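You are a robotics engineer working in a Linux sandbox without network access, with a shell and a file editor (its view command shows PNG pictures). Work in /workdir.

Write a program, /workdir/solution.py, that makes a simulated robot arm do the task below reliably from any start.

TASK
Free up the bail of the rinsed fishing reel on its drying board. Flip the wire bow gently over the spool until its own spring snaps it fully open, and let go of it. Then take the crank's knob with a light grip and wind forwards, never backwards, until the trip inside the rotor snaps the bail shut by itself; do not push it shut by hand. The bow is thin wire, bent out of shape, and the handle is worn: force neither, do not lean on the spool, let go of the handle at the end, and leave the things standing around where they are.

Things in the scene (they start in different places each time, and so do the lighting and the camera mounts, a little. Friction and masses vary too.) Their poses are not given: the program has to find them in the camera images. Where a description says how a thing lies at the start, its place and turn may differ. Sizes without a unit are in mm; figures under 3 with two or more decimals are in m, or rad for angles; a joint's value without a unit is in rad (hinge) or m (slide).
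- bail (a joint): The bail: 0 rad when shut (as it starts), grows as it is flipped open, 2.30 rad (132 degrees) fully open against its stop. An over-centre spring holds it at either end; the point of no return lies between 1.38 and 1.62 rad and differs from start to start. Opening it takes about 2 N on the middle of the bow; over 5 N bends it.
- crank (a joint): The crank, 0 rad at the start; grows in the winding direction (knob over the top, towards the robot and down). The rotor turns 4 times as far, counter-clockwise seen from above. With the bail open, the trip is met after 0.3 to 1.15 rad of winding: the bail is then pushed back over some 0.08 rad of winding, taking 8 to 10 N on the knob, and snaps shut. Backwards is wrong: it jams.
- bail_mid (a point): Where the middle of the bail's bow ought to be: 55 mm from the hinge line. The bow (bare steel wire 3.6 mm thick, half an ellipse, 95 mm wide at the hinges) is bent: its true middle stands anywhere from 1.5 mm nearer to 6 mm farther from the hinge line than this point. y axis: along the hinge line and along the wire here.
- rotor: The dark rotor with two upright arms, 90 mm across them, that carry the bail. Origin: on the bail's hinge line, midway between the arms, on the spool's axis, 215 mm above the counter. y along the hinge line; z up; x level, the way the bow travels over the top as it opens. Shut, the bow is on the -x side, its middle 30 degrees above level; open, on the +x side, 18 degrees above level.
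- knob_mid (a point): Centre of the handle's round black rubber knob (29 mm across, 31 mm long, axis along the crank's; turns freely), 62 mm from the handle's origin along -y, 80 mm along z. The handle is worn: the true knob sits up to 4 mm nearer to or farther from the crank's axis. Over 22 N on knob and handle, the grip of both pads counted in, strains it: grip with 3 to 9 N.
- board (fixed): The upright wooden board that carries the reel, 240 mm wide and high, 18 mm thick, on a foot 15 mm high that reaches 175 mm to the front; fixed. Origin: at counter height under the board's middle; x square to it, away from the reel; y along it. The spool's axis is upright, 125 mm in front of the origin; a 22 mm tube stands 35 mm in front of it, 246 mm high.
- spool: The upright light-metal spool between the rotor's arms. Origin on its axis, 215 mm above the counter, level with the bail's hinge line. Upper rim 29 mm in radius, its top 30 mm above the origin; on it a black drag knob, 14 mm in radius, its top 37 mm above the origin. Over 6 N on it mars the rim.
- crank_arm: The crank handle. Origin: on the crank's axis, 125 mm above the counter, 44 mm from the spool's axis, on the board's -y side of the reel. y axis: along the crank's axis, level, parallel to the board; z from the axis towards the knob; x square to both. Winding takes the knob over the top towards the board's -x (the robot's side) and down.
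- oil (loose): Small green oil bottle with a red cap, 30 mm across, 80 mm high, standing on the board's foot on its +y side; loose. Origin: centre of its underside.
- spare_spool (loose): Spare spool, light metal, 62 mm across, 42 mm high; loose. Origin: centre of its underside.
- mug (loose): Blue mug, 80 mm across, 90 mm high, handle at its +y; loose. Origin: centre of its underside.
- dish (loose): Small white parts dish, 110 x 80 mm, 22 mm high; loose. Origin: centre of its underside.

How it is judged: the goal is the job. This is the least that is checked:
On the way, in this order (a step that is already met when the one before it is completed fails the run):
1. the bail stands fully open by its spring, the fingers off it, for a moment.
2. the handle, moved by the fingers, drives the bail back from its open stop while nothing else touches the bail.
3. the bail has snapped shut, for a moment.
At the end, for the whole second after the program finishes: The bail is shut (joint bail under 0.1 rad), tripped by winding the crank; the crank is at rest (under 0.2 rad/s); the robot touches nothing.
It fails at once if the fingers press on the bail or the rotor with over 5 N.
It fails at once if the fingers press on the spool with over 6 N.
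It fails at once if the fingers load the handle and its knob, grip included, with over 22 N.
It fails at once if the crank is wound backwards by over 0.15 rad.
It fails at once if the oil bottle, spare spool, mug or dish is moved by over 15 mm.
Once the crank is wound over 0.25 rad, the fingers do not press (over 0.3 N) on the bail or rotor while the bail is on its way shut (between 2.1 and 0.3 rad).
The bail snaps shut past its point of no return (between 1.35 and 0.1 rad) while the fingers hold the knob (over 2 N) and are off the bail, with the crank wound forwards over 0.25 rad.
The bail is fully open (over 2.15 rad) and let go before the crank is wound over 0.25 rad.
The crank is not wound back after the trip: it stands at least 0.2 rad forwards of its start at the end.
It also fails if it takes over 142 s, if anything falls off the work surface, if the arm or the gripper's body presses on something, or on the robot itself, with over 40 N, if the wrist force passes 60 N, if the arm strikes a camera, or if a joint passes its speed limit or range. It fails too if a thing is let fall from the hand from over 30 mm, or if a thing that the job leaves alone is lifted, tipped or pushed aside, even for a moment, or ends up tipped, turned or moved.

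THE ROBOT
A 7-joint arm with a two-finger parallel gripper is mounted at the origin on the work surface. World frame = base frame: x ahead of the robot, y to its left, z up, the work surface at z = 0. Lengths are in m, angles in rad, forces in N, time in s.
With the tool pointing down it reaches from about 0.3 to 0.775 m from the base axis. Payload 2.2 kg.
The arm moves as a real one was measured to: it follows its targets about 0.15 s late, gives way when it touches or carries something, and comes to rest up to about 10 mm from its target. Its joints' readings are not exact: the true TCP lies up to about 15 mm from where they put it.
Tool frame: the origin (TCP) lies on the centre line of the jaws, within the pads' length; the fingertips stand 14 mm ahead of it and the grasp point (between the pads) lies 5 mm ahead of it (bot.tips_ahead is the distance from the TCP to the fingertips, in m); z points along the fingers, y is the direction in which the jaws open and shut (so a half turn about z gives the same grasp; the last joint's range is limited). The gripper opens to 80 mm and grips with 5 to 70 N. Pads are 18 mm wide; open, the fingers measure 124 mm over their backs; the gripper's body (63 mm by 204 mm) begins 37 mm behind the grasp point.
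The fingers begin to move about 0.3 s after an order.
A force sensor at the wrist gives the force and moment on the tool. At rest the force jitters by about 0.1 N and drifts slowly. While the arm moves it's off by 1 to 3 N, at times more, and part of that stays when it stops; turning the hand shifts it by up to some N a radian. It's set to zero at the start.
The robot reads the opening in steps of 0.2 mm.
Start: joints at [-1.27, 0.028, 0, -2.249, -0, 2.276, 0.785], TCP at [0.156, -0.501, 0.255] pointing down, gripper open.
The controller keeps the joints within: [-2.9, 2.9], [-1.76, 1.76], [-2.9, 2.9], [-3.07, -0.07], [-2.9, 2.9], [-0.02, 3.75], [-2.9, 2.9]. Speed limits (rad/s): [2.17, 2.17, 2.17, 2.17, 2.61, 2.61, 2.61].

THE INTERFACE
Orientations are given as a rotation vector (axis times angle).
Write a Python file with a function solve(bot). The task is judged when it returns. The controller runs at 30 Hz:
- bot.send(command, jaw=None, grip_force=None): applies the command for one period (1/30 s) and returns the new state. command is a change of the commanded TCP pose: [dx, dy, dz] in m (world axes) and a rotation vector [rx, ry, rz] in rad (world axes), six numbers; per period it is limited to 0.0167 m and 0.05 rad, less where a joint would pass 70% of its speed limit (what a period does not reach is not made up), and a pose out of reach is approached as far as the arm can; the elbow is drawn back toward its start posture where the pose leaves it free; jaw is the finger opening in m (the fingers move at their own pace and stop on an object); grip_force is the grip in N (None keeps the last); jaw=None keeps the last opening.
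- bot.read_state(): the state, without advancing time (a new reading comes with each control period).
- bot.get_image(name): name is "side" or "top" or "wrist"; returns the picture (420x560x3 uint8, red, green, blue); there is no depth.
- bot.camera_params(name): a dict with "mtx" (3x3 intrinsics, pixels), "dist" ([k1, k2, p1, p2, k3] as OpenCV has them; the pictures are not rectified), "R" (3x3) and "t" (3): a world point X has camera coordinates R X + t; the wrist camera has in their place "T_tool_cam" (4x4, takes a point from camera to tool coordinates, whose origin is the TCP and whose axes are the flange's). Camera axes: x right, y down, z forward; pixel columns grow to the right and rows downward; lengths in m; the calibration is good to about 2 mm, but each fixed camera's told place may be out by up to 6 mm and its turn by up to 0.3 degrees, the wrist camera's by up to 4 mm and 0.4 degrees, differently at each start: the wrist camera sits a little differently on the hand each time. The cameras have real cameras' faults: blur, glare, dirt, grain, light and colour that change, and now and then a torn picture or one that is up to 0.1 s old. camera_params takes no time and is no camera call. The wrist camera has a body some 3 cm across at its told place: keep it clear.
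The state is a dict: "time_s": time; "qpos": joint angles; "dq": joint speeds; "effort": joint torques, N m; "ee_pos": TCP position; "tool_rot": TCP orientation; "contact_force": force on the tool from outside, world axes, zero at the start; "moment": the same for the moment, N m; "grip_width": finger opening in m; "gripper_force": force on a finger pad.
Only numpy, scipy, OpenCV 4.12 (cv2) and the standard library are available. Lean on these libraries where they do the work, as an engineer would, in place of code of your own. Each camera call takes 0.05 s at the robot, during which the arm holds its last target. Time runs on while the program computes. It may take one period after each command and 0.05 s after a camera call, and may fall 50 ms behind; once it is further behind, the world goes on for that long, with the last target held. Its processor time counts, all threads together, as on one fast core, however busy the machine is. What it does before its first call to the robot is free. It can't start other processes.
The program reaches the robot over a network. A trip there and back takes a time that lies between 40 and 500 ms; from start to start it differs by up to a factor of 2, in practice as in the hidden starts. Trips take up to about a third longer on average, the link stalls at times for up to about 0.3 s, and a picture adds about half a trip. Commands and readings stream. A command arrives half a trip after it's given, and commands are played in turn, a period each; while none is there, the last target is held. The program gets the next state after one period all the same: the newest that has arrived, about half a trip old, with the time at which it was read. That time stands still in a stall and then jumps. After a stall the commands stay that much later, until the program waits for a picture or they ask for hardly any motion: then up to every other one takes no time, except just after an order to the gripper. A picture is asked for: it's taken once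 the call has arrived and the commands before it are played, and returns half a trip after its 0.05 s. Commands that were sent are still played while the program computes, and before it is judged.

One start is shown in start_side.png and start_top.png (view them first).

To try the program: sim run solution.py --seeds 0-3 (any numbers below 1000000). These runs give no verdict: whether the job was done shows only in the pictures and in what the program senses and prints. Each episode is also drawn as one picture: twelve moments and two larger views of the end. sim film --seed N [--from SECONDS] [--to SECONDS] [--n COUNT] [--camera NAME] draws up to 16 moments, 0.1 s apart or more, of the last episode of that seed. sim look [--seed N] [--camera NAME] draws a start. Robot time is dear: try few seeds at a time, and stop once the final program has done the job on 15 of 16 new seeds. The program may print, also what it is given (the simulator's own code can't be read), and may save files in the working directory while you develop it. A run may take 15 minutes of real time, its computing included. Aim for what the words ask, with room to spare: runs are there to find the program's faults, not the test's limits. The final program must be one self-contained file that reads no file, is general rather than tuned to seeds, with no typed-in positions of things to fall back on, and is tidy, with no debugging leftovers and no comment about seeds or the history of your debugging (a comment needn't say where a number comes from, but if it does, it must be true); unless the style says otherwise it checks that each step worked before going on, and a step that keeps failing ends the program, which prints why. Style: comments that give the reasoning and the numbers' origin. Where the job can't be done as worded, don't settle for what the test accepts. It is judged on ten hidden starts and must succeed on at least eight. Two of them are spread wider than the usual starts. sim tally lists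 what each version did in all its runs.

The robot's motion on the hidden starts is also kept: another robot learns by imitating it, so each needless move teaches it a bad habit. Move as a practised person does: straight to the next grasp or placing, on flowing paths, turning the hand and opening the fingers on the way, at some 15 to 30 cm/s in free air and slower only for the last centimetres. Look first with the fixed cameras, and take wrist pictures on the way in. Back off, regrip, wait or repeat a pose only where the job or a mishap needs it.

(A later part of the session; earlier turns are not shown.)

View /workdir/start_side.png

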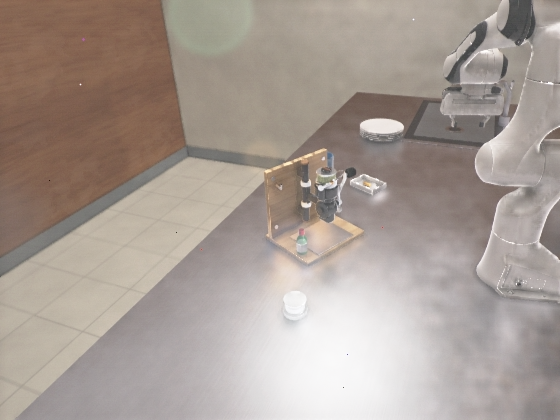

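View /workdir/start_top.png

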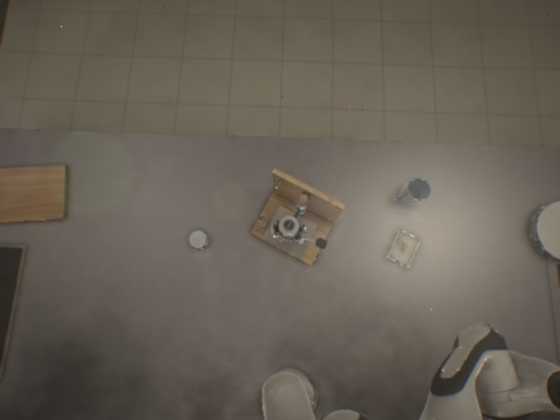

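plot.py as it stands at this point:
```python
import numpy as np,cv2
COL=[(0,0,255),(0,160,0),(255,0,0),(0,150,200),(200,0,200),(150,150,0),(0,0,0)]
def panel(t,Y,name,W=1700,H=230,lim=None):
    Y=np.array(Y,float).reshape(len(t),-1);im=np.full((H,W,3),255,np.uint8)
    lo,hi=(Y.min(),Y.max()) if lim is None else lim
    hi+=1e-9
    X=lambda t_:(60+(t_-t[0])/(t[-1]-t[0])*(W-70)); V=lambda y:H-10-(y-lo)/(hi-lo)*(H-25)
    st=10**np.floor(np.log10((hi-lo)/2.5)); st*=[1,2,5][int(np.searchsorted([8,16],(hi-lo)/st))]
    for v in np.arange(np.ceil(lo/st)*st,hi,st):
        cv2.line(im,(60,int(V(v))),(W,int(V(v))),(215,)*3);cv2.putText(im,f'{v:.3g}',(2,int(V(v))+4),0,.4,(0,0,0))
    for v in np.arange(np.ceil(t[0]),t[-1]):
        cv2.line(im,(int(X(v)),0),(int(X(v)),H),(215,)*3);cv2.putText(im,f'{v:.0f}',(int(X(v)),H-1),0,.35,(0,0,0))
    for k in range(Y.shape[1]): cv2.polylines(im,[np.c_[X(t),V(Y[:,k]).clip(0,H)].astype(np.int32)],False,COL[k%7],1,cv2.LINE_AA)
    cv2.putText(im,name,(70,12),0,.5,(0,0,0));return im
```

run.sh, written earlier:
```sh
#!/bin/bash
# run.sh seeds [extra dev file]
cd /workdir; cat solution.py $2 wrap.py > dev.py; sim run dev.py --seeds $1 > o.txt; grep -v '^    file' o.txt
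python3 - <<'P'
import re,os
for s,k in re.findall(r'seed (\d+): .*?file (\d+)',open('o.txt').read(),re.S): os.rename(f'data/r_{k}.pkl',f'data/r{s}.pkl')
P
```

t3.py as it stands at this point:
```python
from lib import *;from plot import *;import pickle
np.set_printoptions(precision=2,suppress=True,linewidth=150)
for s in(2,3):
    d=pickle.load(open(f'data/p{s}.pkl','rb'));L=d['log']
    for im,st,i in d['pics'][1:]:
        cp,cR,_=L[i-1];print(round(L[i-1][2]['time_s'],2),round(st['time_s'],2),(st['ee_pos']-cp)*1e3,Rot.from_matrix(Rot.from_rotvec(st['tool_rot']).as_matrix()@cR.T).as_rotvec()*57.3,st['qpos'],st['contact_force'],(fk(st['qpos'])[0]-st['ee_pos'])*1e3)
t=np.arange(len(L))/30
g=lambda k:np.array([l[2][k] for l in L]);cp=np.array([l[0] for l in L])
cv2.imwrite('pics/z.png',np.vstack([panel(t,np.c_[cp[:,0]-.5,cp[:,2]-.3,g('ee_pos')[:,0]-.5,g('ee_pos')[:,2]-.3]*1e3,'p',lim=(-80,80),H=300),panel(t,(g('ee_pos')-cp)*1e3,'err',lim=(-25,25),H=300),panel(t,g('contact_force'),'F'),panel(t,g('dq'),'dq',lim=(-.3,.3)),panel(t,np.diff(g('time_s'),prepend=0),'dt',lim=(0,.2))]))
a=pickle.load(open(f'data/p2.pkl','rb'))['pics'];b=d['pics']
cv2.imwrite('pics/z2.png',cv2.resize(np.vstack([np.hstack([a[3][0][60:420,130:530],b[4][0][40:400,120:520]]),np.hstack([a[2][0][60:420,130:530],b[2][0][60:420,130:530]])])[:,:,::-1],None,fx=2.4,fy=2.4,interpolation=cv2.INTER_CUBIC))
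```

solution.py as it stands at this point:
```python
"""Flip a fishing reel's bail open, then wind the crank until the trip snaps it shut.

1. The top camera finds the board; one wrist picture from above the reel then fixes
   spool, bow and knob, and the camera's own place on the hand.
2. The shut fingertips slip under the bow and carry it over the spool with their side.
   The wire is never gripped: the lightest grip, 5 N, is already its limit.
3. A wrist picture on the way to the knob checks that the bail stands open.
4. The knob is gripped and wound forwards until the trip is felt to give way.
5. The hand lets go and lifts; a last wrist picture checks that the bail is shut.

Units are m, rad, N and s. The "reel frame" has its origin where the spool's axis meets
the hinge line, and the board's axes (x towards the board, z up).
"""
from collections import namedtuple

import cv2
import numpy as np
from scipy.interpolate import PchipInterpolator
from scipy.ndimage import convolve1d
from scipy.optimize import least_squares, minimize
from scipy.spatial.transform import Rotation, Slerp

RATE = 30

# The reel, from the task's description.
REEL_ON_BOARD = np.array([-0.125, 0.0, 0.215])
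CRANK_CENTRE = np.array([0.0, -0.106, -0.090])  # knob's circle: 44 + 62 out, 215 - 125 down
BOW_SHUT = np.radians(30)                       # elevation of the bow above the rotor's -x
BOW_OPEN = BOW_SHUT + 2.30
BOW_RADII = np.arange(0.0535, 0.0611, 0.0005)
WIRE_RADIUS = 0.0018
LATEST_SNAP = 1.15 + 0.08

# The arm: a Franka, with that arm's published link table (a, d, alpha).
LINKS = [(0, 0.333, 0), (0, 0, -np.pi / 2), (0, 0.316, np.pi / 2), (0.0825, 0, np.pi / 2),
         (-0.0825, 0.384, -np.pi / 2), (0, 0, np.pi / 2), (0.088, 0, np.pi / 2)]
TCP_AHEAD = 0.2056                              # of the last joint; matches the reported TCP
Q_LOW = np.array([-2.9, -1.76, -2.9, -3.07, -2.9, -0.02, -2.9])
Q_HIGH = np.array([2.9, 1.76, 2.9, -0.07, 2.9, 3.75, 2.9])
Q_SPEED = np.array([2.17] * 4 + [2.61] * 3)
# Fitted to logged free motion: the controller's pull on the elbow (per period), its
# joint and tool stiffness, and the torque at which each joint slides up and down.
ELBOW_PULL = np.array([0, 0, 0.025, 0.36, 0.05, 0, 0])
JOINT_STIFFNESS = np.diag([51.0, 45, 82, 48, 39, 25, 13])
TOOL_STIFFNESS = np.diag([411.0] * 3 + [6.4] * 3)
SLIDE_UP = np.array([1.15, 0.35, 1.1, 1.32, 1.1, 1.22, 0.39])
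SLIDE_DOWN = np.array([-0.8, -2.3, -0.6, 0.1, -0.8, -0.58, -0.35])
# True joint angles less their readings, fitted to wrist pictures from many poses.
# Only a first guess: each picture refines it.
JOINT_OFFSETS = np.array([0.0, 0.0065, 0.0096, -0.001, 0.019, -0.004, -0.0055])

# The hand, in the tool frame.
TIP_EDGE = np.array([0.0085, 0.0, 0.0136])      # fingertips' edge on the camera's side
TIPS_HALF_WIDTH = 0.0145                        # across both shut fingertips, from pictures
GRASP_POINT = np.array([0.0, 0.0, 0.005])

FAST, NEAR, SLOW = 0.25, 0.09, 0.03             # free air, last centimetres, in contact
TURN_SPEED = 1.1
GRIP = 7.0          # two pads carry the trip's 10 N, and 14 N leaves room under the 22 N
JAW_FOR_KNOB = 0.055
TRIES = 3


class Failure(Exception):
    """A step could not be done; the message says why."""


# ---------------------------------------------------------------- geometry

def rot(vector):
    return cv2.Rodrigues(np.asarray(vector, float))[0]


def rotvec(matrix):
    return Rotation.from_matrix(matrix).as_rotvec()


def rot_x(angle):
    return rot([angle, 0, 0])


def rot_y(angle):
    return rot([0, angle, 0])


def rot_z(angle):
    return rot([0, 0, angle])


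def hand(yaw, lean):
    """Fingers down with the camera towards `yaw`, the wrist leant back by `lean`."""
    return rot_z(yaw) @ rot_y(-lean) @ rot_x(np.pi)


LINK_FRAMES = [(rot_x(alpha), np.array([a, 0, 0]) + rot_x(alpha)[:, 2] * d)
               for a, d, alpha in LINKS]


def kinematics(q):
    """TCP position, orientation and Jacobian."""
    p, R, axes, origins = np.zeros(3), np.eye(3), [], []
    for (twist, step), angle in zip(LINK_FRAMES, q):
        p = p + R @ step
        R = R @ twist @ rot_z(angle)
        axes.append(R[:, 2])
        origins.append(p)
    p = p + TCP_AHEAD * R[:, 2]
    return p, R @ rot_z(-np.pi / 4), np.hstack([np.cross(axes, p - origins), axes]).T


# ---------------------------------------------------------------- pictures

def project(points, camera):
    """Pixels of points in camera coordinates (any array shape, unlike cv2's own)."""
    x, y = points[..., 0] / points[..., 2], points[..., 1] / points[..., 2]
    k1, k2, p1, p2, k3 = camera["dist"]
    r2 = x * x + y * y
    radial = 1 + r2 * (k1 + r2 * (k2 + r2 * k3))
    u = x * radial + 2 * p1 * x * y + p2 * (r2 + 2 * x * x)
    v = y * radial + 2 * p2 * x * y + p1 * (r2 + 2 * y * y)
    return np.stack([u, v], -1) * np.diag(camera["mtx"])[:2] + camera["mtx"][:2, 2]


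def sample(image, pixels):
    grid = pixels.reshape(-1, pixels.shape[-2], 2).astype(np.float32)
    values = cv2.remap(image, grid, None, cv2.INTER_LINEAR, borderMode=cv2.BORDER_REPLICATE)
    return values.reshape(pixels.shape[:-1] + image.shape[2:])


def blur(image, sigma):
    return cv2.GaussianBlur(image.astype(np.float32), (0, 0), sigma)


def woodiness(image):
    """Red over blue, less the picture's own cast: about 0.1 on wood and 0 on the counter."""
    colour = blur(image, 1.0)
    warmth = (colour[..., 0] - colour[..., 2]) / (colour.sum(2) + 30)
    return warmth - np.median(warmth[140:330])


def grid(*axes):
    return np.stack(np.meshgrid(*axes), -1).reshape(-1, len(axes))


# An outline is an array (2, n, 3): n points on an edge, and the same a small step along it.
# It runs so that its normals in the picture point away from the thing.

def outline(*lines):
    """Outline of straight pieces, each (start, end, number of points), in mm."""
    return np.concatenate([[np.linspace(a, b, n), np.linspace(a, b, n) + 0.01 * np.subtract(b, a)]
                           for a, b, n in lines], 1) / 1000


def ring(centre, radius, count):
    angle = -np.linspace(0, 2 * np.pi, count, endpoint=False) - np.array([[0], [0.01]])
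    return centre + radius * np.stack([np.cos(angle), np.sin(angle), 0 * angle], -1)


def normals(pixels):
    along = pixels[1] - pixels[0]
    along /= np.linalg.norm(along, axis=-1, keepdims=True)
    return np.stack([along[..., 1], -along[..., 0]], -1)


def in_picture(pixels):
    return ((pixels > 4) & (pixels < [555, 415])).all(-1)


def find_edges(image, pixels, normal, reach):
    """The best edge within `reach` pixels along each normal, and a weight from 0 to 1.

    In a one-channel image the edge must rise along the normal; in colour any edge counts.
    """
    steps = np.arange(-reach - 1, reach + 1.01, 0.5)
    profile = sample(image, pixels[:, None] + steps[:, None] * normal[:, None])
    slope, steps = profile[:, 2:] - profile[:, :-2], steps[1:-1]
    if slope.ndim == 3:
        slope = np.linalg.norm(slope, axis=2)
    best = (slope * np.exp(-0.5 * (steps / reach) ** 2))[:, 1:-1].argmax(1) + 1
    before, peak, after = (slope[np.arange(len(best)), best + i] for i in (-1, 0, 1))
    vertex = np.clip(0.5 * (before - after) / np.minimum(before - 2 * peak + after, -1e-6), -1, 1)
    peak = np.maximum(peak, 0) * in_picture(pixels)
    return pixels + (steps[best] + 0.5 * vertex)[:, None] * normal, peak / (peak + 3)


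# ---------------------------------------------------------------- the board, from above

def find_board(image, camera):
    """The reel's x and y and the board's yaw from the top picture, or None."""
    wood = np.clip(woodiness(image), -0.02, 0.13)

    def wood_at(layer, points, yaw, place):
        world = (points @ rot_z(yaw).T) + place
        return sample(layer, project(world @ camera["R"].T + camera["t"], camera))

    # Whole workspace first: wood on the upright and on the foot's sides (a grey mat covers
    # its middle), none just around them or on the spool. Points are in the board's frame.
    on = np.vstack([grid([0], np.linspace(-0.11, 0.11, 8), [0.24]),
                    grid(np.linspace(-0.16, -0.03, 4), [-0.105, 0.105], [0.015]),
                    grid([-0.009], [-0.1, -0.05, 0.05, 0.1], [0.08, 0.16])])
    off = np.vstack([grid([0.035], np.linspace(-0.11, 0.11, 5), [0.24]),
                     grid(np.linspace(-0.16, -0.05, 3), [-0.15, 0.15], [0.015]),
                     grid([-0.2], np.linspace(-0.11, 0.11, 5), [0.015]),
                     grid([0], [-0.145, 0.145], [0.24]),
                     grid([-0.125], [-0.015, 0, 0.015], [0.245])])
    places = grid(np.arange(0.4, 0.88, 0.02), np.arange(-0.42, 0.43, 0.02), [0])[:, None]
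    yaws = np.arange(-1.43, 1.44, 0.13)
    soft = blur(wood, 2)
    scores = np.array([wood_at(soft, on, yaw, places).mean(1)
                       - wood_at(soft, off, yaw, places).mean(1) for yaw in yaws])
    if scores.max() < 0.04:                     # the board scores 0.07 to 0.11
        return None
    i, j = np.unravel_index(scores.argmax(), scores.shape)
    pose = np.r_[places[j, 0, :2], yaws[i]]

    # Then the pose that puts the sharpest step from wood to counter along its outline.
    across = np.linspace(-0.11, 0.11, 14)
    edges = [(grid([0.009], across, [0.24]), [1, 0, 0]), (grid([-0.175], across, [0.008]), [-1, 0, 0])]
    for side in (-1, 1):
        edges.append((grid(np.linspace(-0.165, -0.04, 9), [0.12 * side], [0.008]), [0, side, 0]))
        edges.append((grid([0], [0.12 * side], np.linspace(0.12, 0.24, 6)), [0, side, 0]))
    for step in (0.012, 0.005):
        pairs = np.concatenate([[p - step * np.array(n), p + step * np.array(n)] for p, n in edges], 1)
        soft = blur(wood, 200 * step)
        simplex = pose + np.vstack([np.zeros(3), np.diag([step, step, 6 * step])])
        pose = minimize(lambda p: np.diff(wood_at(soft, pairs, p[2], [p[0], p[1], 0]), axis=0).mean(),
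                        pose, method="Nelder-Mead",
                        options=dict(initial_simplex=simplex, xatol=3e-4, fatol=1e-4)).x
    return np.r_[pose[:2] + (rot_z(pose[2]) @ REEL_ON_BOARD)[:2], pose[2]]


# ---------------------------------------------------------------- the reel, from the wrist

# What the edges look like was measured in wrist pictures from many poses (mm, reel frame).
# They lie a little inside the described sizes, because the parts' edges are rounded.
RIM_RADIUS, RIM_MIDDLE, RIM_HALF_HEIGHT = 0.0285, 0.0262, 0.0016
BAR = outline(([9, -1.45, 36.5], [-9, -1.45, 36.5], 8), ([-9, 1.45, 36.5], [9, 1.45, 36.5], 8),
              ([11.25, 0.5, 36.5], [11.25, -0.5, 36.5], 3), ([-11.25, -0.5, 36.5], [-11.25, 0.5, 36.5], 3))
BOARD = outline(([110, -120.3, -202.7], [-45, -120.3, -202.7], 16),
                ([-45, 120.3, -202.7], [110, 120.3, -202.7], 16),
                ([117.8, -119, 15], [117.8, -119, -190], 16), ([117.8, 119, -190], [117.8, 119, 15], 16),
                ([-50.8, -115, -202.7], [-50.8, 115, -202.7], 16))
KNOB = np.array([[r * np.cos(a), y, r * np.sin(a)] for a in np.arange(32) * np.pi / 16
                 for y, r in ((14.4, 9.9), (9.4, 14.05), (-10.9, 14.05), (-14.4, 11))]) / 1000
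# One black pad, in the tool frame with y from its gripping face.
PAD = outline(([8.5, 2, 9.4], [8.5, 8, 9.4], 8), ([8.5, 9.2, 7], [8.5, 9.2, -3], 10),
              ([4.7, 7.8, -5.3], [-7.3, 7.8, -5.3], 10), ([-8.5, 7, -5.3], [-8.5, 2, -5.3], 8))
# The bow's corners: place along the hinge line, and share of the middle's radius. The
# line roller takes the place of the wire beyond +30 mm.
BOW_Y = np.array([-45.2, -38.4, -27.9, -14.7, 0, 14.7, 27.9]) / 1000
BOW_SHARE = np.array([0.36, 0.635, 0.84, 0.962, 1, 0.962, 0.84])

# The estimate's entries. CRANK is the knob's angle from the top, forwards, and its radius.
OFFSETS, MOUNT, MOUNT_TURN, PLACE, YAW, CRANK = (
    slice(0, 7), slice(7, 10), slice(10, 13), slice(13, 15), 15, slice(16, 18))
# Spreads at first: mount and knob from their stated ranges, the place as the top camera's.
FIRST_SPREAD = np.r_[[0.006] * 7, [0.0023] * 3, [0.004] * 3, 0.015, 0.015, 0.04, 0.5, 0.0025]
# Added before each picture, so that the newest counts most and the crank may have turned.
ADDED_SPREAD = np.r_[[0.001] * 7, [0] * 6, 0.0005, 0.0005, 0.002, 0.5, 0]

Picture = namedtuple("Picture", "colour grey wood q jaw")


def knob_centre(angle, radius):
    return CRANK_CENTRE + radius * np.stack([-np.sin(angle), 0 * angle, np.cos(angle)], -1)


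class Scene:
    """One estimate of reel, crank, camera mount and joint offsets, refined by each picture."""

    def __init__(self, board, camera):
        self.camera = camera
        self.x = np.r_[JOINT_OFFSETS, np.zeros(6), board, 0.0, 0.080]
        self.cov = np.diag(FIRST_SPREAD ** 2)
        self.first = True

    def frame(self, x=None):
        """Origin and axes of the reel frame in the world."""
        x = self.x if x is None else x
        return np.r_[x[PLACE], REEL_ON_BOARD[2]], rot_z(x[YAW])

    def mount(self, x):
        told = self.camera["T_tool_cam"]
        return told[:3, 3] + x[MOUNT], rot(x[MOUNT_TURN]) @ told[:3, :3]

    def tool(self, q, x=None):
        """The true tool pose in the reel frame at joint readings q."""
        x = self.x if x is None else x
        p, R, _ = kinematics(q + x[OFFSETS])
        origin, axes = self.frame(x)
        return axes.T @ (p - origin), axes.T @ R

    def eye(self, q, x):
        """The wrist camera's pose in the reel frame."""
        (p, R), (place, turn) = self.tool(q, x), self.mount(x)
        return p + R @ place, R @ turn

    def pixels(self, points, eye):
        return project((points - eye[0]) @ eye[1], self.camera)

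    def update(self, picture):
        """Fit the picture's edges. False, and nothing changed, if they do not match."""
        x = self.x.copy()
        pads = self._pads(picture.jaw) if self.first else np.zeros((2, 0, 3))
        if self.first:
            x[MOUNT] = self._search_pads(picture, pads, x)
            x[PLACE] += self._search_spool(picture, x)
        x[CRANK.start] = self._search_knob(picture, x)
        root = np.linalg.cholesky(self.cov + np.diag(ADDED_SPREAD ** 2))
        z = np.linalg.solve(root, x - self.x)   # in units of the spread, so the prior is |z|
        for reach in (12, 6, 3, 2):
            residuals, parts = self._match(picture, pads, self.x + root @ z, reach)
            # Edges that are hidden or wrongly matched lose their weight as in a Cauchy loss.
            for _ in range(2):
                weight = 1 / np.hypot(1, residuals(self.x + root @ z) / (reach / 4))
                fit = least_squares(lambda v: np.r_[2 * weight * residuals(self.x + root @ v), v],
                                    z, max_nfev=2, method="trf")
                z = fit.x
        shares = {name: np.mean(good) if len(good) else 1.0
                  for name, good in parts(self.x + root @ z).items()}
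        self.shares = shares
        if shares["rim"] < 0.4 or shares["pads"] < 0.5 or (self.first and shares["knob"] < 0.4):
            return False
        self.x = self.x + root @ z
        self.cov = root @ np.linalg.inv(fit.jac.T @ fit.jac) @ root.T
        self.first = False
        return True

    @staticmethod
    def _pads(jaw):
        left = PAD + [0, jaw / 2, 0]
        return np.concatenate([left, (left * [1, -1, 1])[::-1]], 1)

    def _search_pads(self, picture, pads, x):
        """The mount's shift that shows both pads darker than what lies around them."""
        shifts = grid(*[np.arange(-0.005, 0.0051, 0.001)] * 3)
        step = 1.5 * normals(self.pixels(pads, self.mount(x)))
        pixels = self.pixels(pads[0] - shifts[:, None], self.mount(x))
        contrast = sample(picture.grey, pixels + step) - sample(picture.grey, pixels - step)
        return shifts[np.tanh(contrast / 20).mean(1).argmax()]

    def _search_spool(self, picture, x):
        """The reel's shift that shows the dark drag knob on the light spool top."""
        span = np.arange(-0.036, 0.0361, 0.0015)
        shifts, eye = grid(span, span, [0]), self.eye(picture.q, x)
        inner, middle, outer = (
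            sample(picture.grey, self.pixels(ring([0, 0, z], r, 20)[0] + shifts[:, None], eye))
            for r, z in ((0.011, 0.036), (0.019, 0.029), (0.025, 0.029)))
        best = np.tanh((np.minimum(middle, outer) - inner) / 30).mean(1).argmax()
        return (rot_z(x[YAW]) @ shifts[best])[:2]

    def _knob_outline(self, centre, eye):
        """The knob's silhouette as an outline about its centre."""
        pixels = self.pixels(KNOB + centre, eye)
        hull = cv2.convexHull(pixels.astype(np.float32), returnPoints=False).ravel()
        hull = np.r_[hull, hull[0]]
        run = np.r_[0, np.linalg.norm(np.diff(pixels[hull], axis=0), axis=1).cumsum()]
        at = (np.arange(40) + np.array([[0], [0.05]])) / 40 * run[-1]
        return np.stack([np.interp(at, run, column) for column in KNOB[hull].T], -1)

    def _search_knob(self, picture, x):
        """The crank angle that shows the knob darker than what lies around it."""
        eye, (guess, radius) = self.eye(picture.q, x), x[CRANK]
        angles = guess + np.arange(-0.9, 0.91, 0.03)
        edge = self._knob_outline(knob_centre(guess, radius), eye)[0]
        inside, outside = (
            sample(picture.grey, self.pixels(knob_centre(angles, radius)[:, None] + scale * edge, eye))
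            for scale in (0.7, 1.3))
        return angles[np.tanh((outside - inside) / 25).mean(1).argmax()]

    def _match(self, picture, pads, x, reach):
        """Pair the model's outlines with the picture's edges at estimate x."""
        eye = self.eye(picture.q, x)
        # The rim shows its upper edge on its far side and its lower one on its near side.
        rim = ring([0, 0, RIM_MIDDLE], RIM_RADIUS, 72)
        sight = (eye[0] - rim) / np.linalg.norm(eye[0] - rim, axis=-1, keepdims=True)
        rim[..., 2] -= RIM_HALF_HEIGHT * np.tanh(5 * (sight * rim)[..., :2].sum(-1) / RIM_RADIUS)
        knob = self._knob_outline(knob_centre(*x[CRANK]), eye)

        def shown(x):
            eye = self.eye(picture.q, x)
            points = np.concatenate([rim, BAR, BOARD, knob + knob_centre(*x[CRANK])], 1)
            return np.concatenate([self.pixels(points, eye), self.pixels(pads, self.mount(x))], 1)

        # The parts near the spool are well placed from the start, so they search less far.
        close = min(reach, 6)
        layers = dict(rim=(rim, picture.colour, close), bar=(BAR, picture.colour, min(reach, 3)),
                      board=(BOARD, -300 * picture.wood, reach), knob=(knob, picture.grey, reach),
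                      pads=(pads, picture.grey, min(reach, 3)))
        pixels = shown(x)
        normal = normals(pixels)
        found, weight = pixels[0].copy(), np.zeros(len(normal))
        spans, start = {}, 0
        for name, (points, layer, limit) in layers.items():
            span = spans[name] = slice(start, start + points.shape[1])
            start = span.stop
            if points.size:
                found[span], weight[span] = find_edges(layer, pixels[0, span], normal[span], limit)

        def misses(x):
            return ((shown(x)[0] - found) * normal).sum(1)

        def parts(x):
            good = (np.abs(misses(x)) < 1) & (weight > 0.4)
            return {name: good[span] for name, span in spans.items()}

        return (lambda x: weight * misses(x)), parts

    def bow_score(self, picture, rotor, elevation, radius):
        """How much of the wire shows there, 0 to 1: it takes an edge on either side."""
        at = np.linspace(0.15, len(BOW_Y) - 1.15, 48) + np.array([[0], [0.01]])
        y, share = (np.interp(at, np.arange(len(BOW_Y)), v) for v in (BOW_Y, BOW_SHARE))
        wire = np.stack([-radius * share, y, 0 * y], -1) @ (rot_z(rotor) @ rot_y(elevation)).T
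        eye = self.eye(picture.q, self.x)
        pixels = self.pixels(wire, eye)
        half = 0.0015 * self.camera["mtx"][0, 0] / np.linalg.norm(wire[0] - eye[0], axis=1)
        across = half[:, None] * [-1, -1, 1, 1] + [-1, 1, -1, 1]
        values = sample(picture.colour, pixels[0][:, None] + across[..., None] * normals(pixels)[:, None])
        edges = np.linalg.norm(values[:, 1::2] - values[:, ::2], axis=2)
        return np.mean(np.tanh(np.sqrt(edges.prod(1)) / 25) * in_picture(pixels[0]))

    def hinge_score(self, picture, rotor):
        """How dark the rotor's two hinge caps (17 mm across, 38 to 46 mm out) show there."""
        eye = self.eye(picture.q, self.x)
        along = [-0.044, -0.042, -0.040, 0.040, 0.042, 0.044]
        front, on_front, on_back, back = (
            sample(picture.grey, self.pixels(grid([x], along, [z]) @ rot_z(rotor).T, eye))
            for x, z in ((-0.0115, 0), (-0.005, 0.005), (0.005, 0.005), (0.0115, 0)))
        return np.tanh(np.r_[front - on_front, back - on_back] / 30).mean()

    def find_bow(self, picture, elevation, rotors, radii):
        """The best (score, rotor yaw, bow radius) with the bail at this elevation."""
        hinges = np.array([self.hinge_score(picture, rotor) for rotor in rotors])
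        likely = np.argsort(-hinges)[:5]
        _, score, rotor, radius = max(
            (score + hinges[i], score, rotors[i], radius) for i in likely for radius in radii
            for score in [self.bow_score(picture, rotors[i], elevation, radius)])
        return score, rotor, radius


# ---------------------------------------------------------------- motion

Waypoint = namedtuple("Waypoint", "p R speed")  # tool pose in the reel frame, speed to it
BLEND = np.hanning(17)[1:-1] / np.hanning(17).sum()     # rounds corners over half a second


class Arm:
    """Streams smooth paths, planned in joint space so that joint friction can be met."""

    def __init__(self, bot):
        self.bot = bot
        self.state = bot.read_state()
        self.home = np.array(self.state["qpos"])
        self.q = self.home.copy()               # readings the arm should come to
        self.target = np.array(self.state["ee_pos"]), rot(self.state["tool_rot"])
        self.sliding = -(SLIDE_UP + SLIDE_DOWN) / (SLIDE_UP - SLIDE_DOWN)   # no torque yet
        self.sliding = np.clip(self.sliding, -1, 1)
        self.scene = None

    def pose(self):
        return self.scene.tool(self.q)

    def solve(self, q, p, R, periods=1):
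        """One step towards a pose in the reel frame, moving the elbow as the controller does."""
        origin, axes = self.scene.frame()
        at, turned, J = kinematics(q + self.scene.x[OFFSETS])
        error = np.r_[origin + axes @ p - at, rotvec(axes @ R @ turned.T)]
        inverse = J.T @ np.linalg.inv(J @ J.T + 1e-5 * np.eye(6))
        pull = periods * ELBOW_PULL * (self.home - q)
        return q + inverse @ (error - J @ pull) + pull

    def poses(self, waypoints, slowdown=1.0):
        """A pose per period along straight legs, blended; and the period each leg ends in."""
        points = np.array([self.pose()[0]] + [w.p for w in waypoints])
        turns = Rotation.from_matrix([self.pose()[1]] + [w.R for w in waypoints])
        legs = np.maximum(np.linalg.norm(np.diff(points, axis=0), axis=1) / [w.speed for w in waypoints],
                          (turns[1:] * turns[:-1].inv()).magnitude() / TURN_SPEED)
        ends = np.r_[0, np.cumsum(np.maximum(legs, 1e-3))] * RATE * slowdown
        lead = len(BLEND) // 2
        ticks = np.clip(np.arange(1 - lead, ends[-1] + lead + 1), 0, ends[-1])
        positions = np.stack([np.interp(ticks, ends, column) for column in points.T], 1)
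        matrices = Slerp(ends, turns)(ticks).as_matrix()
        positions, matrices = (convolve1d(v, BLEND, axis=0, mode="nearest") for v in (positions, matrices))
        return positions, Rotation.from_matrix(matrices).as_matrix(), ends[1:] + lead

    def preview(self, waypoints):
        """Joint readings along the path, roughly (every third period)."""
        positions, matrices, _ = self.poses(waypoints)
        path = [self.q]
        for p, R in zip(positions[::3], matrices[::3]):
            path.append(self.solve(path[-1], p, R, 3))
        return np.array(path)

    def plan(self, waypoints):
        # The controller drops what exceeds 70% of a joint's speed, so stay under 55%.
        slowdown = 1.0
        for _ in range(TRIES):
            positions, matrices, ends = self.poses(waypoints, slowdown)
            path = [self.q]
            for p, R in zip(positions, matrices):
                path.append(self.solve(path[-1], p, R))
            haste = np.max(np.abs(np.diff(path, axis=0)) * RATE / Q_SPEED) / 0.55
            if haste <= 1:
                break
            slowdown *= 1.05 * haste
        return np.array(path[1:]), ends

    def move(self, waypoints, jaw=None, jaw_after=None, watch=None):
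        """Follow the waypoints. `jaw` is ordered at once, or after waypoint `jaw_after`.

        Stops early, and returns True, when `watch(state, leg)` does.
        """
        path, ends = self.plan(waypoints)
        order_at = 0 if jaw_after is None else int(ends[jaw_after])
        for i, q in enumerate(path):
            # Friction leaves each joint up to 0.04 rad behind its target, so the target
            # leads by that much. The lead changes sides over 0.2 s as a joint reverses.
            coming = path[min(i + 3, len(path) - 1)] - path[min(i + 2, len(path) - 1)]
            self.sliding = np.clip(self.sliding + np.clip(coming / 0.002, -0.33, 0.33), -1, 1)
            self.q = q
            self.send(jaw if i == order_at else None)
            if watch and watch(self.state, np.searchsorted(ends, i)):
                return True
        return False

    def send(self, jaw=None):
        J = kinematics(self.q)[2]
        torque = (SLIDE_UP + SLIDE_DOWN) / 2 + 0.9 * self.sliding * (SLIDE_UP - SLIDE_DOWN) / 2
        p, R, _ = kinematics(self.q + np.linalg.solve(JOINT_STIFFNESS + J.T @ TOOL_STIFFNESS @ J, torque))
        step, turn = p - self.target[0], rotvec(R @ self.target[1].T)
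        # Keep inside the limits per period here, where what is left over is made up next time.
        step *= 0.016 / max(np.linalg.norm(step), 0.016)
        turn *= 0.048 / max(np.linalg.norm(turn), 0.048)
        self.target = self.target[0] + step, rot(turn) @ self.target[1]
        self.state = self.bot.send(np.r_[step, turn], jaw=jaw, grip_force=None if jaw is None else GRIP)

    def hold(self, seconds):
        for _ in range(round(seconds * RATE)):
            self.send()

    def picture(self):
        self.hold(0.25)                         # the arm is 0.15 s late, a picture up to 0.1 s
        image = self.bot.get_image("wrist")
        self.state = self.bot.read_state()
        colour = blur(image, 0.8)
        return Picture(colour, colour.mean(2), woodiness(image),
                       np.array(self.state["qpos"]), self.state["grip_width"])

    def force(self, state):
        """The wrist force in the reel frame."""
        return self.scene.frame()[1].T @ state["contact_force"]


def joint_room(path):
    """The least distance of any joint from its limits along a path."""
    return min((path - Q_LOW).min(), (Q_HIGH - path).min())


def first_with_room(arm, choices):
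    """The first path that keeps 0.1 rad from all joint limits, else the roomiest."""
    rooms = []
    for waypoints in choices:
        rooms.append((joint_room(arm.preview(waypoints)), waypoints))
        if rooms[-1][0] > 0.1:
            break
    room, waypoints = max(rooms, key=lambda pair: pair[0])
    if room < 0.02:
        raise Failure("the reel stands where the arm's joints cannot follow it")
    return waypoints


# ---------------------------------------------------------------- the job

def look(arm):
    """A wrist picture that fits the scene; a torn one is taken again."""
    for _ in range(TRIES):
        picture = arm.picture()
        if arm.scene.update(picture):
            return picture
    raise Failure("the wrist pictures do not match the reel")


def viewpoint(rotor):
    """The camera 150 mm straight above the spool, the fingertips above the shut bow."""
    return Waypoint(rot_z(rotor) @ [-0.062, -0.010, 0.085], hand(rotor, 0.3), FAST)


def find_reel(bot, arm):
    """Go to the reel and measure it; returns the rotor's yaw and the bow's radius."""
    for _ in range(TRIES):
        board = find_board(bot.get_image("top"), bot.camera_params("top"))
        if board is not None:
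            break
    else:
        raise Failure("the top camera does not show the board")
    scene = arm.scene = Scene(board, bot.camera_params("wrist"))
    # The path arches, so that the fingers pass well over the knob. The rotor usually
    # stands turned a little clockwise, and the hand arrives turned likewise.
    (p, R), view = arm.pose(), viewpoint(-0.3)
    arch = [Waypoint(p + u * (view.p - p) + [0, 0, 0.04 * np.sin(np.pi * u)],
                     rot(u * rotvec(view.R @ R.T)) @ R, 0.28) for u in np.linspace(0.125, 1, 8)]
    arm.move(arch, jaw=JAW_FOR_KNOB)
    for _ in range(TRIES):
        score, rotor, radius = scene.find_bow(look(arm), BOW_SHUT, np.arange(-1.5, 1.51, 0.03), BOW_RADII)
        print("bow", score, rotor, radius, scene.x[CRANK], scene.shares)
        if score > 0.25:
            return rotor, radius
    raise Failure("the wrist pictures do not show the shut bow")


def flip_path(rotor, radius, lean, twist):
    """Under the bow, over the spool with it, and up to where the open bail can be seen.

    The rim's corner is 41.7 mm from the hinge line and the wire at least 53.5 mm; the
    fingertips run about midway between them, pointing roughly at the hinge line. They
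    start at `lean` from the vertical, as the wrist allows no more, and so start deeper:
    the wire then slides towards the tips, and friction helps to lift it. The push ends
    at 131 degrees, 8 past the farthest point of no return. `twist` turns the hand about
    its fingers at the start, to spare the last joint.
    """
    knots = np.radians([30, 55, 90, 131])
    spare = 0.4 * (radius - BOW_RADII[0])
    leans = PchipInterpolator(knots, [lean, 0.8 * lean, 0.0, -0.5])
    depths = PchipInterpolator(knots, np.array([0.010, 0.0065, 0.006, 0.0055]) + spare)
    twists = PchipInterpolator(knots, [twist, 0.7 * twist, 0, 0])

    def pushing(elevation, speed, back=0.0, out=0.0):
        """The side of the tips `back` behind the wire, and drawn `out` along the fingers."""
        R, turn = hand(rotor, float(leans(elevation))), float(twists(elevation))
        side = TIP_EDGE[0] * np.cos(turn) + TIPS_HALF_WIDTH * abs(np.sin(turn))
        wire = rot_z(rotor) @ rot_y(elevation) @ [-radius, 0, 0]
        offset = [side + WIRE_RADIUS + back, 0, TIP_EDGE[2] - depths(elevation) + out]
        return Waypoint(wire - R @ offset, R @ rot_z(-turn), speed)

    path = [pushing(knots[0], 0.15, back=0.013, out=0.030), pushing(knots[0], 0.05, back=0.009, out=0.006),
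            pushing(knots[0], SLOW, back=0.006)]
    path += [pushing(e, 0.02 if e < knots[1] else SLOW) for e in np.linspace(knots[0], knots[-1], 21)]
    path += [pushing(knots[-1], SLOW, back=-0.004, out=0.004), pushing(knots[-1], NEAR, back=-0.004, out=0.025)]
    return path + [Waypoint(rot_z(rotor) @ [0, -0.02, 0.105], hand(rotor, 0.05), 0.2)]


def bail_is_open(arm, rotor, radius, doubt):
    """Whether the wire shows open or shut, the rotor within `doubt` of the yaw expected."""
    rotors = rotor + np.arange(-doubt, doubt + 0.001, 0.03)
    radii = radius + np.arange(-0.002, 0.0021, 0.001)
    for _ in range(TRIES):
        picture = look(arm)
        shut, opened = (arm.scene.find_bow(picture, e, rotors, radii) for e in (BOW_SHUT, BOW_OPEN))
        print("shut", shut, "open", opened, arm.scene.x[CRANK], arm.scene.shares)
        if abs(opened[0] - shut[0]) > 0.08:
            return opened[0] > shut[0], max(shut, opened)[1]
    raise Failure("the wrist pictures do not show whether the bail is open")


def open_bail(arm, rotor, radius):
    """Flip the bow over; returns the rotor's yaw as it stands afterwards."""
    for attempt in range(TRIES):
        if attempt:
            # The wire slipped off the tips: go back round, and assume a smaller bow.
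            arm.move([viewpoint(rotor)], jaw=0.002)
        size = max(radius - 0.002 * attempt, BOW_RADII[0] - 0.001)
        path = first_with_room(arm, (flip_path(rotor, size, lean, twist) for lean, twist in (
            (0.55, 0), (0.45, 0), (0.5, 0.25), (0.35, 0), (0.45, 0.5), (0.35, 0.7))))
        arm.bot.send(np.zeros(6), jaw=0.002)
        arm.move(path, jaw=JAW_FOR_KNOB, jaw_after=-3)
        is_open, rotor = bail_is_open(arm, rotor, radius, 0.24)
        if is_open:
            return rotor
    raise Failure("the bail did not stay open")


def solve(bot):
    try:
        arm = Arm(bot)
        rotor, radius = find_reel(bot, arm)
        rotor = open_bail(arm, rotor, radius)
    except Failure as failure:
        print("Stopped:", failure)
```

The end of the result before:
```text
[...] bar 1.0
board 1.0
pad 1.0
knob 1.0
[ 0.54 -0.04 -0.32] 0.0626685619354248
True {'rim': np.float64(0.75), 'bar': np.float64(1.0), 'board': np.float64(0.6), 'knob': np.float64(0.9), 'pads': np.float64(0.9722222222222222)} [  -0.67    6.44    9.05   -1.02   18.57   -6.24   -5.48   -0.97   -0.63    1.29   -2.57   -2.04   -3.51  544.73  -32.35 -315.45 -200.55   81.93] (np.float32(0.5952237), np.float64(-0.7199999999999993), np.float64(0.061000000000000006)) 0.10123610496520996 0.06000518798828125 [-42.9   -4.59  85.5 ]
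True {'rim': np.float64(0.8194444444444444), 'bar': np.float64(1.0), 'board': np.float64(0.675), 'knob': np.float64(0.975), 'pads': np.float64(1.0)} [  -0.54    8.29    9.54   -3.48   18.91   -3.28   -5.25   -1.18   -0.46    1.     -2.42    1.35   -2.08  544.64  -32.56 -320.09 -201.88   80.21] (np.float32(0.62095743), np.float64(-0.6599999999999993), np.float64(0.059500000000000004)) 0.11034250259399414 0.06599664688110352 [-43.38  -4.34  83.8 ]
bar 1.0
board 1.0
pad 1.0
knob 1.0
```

```bash
cd /workdir; cat > touch.py <<'E'

def dev(bot):
    arm=Arm(bot);find_reel(bot,arm)
    for x,y,z in((0,0,.037),(-.028,0,.030),(.125,-.06,.025)):
        R=hand(0,0);W=lambda h,s:Waypoint(np.array([x,y,z+.0136+h]),R,s)
        arm.move([W(.035,.15),W(.007,.04)],jaw=.002);arm.hold(.8);f0=arm.force(arm.state)
        arm.move([W(-.008,.003)],watch=lambda s,l:arm.force(s)[2]-f0[2]>1.3);arm.hold(.7)
        print('touch',z,(arm.scene.tool(arm.state['qpos'])[0]-[0,0,.0136])*1e3,arm.force(arm.state)-f0)
        if x<.1:
            p=arm.picture();x0=arm.scene.x.copy();print(arm.scene.update(p),arm.scene.shares,(arm.scene.tool(arm.state['qpos'])[0]-[0,0,.0136])*1e3);arm.scene.x=x0
        arm.move([W(.035,.05)])
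E
./run.sh 4-5 touch.py
```

```text
seed 4: ran (33.87 s, 0.43 s of it while the program computed)
  peaks (forces smoothed over 0.04 s; joint_speed as a share of its limit): {'wrist_N': 4.02, 'joint_speed': 0.37}
  printed:
    bow 0.7000788 0.27000000000000157 0.057 [-0.02302605  0.07916915] {'rim': np.float64(0.7777777777777778), 'bar': np.float64(1.0), 'board': np.float64(0.725), 'knob': np.float64(0.95), 'pads': np.float64(0.9027777777777778)}
    touch 0.037 [-0.21916898  0.92636099 34.90811054] [-1.69708662 -0.01351284  3.26540832]
    True {'rim': np.float64(0.5555555555555556), 'bar': np.float64(0.22727272727272727), 'board': np.float64(0.5875), 'knob': np.float64(0.75), 'pads': 1.0} [-0.27065291  1.66123089 35.66608618]
    touch 0.03 [-28.18566749   0.8459094   28.85300971] [-1.04561723  0.0354509   3.24091615]
    True {'rim': np.float64(0.5694444444444444), 'bar': np.float64(0.5909090909090909), 'board': np.float64(0.3625), 'knob': np.float64(0.4), 'pads': 1.0} [-28.48693225   1.61979415  29.45596396]
    touch 0.025 [125.09508469 -60.03094126  23.98935141] [-1.49533871 -0.19960031  3.1347126 ]
seed 5: ran (33.27 s, 0.47 s of it while the program computed)
  peaks (forces smoothed over 0.04 s; joint_speed as a share of its limit): {'wrist_N': 5.07, 'joint_speed': 0.46}
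  printed:
    bow 0.55309534 0.09000000000000141 0.059000000000000004 [0.08587855 0.08260859] {'rim': np.float64(0.8194444444444444), 'bar': np.float64(1.0), 'board': np.float64(0.675), 'knob': np.float64(0.925), 'pads': np.float64(0.9583333333333334)}
    touch 0.037 [ 0.59732033 -1.1140634  34.40675748] [-1.11152162 -0.71388235  3.63369577]
    False {'rim': np.float64(0.3888888888888889), 'bar': np.float64(0.36363636363636365), 'board': np.float64(0.6), 'knob': np.float64(0.725), 'pads': 1.0} [ 0.60177742 -1.11230881 34.35061369]
    touch 0.03 [-27.52012923  -0.9499011   28.34114308] [-0.39187795 -0.29024806  2.16303183]
    True {'rim': np.float64(0.4861111111111111), 'bar': np.float64(0.5), 'board': np.float64(0.325), 'knob': np.float64(0.45), 'pads': 1.0} [-27.63604536  -0.28351483  30.08108883]
    touch 0.025 [124.98845821 -60.20806718  23.41476242] [-1.14918435 -0.72331793  2.91934842]
seed 4 drawn, picture: /workdir/pics/film_20_4.png
seed 5 drawn, picture: /workdir/pics/film_20_5.png
2 run
```

```bash
cd /workdir; python3 - <<'E'
s=open('solution.py').read()
s=s.replace("TIP_EDGE = np.array([0.0085, 0.0, 0.0136])      # fingertips' edge on the camera's side","""# The fingertips' edge on the camera's side. Slow touches on spool and board came about
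# 1.2 mm later than the described 13.6 mm and the pictures together predict.
TIP_EDGE = np.array([0.0085, 0.0, 0.0124])""")
s=s.replace('''    def move(self, waypoints, jaw=None, jaw_after=None, watch=None):
        """Follow the waypoints. `jaw` is ordered at once, or after waypoint `jaw_after`.

        Stops early, and returns True, when `watch(state, leg)` does.
        """
        path, ends = self.plan(waypoints)
        order_at = 0 if jaw_after is None else int(ends[jaw_after])
''','''    def move(self, waypoints, watch=None):
        """Follow the waypoints. Stops early, and returns True, when `watch(state)` does."""
        path, starts = self.plan(waypoints)
        orders = {int(start): w.jaw for start, w in zip(starts, waypoints) if w.jaw is not None}
''')
s=s.replace("self.send(jaw if i == order_at else None)","self.send(orders.get(i))").replace("watch(self.state, np.searchsorted(ends, i))","watch(self.state)")
s=s.replace("ends[1:] + lead","ends[:-1]").replace("and the period each leg ends in","and the period each leg starts in")
s=s.replace("positions, matrices, ends = self.poses(waypoints, slowdown)","positions, matrices, starts = self.poses(waypoints, slowdown)").replace("return np.array(path[1:]), ends","return np.array(path[1:]), starts")
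s=s.replace('''Waypoint = namedtuple("Waypoint", "p R speed")  # tool pose in the reel frame, speed to it''','''# A tool pose in the reel frame, the speed to it, and an opening ordered on setting out.
Waypoint = namedtuple("Waypoint", "p R speed jaw", defaults=[None])''')
s=s.replace("    arm.move(arch, jaw=JAW_FOR_KNOB)","    arm.move([arch[0]._replace(jaw=JAW_OPEN)] + arch[1:])")
s=s.replace("JAW_FOR_KNOB = 0.055","JAW_OPEN, JAW_SHUT = 0.055, 0.002")
s=s.replace("arm.move([viewpoint(rotor)], jaw=0.002)","arm.move([viewpoint(rotor)])").replace("        arm.bot.send(np.zeros(6), jaw=0.002)\n","").replace("arm.move(path, jaw=JAW_FOR_KNOB, jaw_after=-3)","arm.move(path)")
s=s.replace("back=0.013, out=0.030), pushing","back=0.013, out=0.030)._replace(jaw=JAW_SHUT),\n            pushing").replace("hand(rotor, 0.05), 0.2)]","hand(rotor, 0.05), 0.2, JAW_OPEN)]")
open('solution.py','w').write(s)
E
cat > ana.py <<'E'
import sys,pickle
from solution import *;from plot import *
np.set_printoptions(precision=2,suppress=True,linewidth=170)
def load(s):
    d=pickle.load(open(f'data/r{s}.pkl','rb'));L=d['log'];sc=Scene(np.zeros(3),d['wp'])
    M=[sc.tool(l[2]['qpos'],l[4]) for l in L];P=[sc.tool(l[3],l[4]) for l in L]
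    return d,L,sc,M,P
def flipinfo(s,draw=True):
    d,L,sc,M,P=load(s);idx=[p[3] for p in d['pics'] if p[0]=='wrist']+[len(L)];a=idx[0];b=[i for i in idx if i>a+30][0]
    im,st=[p for p in d['pics'] if p[0]=='wrist' and p[3]==a][-1][1:3];c=blur(im,.8);sc.x=L[a+1][4]
    _,rotor,R=sc.find_bow(Picture(c,c.mean(2),None,st['qpos'],0),BOW_SHUT,np.arange(-1.5,1.51,.03),BOW_RADII);A=rot_z(rotor)
    tip=lambda X,sx:np.array([A.T@(p+r@(TIP_EDGE*[sx,1,1])) for p,r in X[a:b]])*1e3
    m,m2,pl=tip(M,1),tip(M,-1),tip(P,1)
    F=np.array([(rot_z(l[4][YAW])@A).T@l[2]['contact_force'] for l in L[a:b]]);F-=F[:5].mean(0)
    seg=np.concatenate([m*u+m2*(1-u) for u in np.linspace(0,1,10)])[:,[0,2]]
    clear=min(np.hypot(np.maximum(abs(seg[:,0])-r,0),np.maximum(seg[:,1]-h,0)).min() for r,h in((29,30),(14,37)))
    el=np.degrees(np.arctan2(m[:,2],-m[:,0]));rad=np.hypot(m[:,0],m[:,2]);k=(el>35)&(el<123)&(np.arange(len(el))>np.argmin(el))&(np.arange(len(el))<np.argmax(el))
    Fs=convolve1d(F,np.ones(5)/5,axis=0)
    print(f'seed {s} rotor {rotor:.2f} R {R*1e3:.1f} spool clearance {clear:.1f} min engagement {(R*1e3-rad[k]).min():.1f} |y| {abs(m[k,1]).max():.1f} maxF {np.linalg.norm(Fs[np.argmin(el)-10:np.argmax(el)],axis=1).max():.1f} max el {el.max():.0f}')
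    if not draw: return
    v=np.full((500,850,3),255,np.uint8);X=lambda p:np.c_[500+p[:,0]*5,480-p[:,-1]*5].astype(np.int32)
    cv2.polylines(v,[X(np.array([[-29,0],[-29,30],[-14,30],[-14,37],[14,37],[14,30],[29,30],[29,0]]))],False,(0,0,0))
    e=np.radians(np.arange(30,163));w=np.c_[-np.cos(e),np.sin(e)]*R*1e3;cv2.polylines(v,[X(w)],False,(0,160,0));cv2.circle(v,tuple(X(w)[0].tolist()),9,(0,160,0))
    for q,c in((pl,(255,0,0)),(m,(0,0,255)),(m2,(180,180,255))): cv2.polylines(v,[X(q)],False,c,1,cv2.LINE_AA)
    t=np.arange(b-a)/30;g=np.array([l[2]['grip_width'] for l in L[a:b]])
    return np.hstack([v,np.vstack([panel(t,F,'F',850,250,(-5,5)),panel(t,np.c_[el,g*1e3,m[:,1]*5+50],'el jaw y',850,250,(0,140))])])
if __name__=='__main__': cv2.imwrite('pics/z.png',np.vstack([flipinfo(int(s)) for s in sys.argv[1:]]))
E
./run.sh 2-4; python3 ana.py 2 3 4
```

View /workdir/pics/z.png

```text
seed 2: ran (15.87 s, 0.51 s of it while the program computed)
  peaks (forces smoothed over 0.04 s; joint_speed as a share of its limit): {'wrist_N': 1.56, 'joint_speed': 0.52}
  printed:
    bow 0.6676783 -0.20999999999999885 0.056 [0.0950546  0.08399428] {'rim': np.float64(0.7777777777777778), 'bar': np.float64(1.0), 'board': np.float64(0.6125), 'knob': np.float64(0.95), 'pads': np.float64(1.0)}
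    shut (np.float32(0.2526684), np.float64(-0.20999999999999885), np.float64(0.056)) open (np.float32(0.7900486), np.float64(-0.20999999999999885), np.float64(0.056)) [0.0950546  0.08399428] {'rim': np.float64(0.4027777777777778), 'bar': np.float64(0.18181818181818182), 'board': np.float64(0.325), 'knob': np.float64(0.725), 'pads': 1.0}
seed 3: ran (18.69 s, 0.47 s of it while the program computed)
  peaks (forces smoothed over 0.04 s; joint_speed as a share of its limit): {'wrist_N': 1.72, 'joint_speed': 0.53}
  printed:
    bow 0.5493708 -0.7199999999999993 0.059500000000000004 [-0.20381524  0.08055964] {'rim': np.float64(0.7222222222222222), 'bar': np.float64(1.0), 'board': np.float64(0.6), 'knob': np.float64(0.925), 'pads': np.float64(0.9583333333333334)}
    shut (np.float32(0.052615076), np.float64(-0.7199999999999993), np.float64(0.061500000000000006)) open (np.float32(0.6551134), np.float64(-0.7199999999999993), np.float64(0.061500000000000006)) [-0.20746895  0.08052675] {'rim': np.float64(0.9305555555555556), 'bar': np.float64(1.0), 'board': np.float64(0.4625), 'knob': np.float64(0.8), 'pads': 1.0}
seed 4: ran (14.75 s, 0.46 s of it while the program computed)
  peaks (forces smoothed over 0.04 s; joint_speed as a share of its limit): {'wrist_N': 2.85, 'joint_speed': 0.51}
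  printed:
    bow 0.7000788 0.27000000000000157 0.057 [-0.02302605  0.07916915] {'rim': np.float64(0.7777777777777778), 'bar': np.float64(1.0), 'board': np.float64(0.725), 'knob': np.float64(0.95), 'pads': np.float64(0.9027777777777778)}
    shut (np.float32(0.18324797), np.float64(0.27000000000000157), np.float64(0.059000000000000004)) open (np.float32(0.9406703), np.float64(0.27000000000000157), np.float64(0.057)) [-0.01772767  0.07915147] {'rim': np.float64(0.7361111111111112), 'bar': np.float64(0.9090909090909091), 'board': np.float64(0.675), 'knob': np.float64(0.925), 'pads': 1.0}
seed 2 drawn, picture: /workdir/pics/film_23_2.png
seed 3 drawn, picture: /workdir/pics/film_23_3.png
seed 4 drawn, picture: /workdir/pics/film_23_4.png
3 run
seed 2 rotor -0.21 R 56.0 spool clearance 7.6 min engagement 5.0 |y| 3.0 maxF 2.4 max el 133
seed 3 rotor -0.72 R 59.5 spool clearance 9.1 min engagement 7.3 |y| 3.0 maxF 2.2 max el 134
seed 4 rotor 0.27 R 57.0 spool clearance 7.3 min engagement 5.6 |y| 1.3 maxF 2.4 max el 133
```

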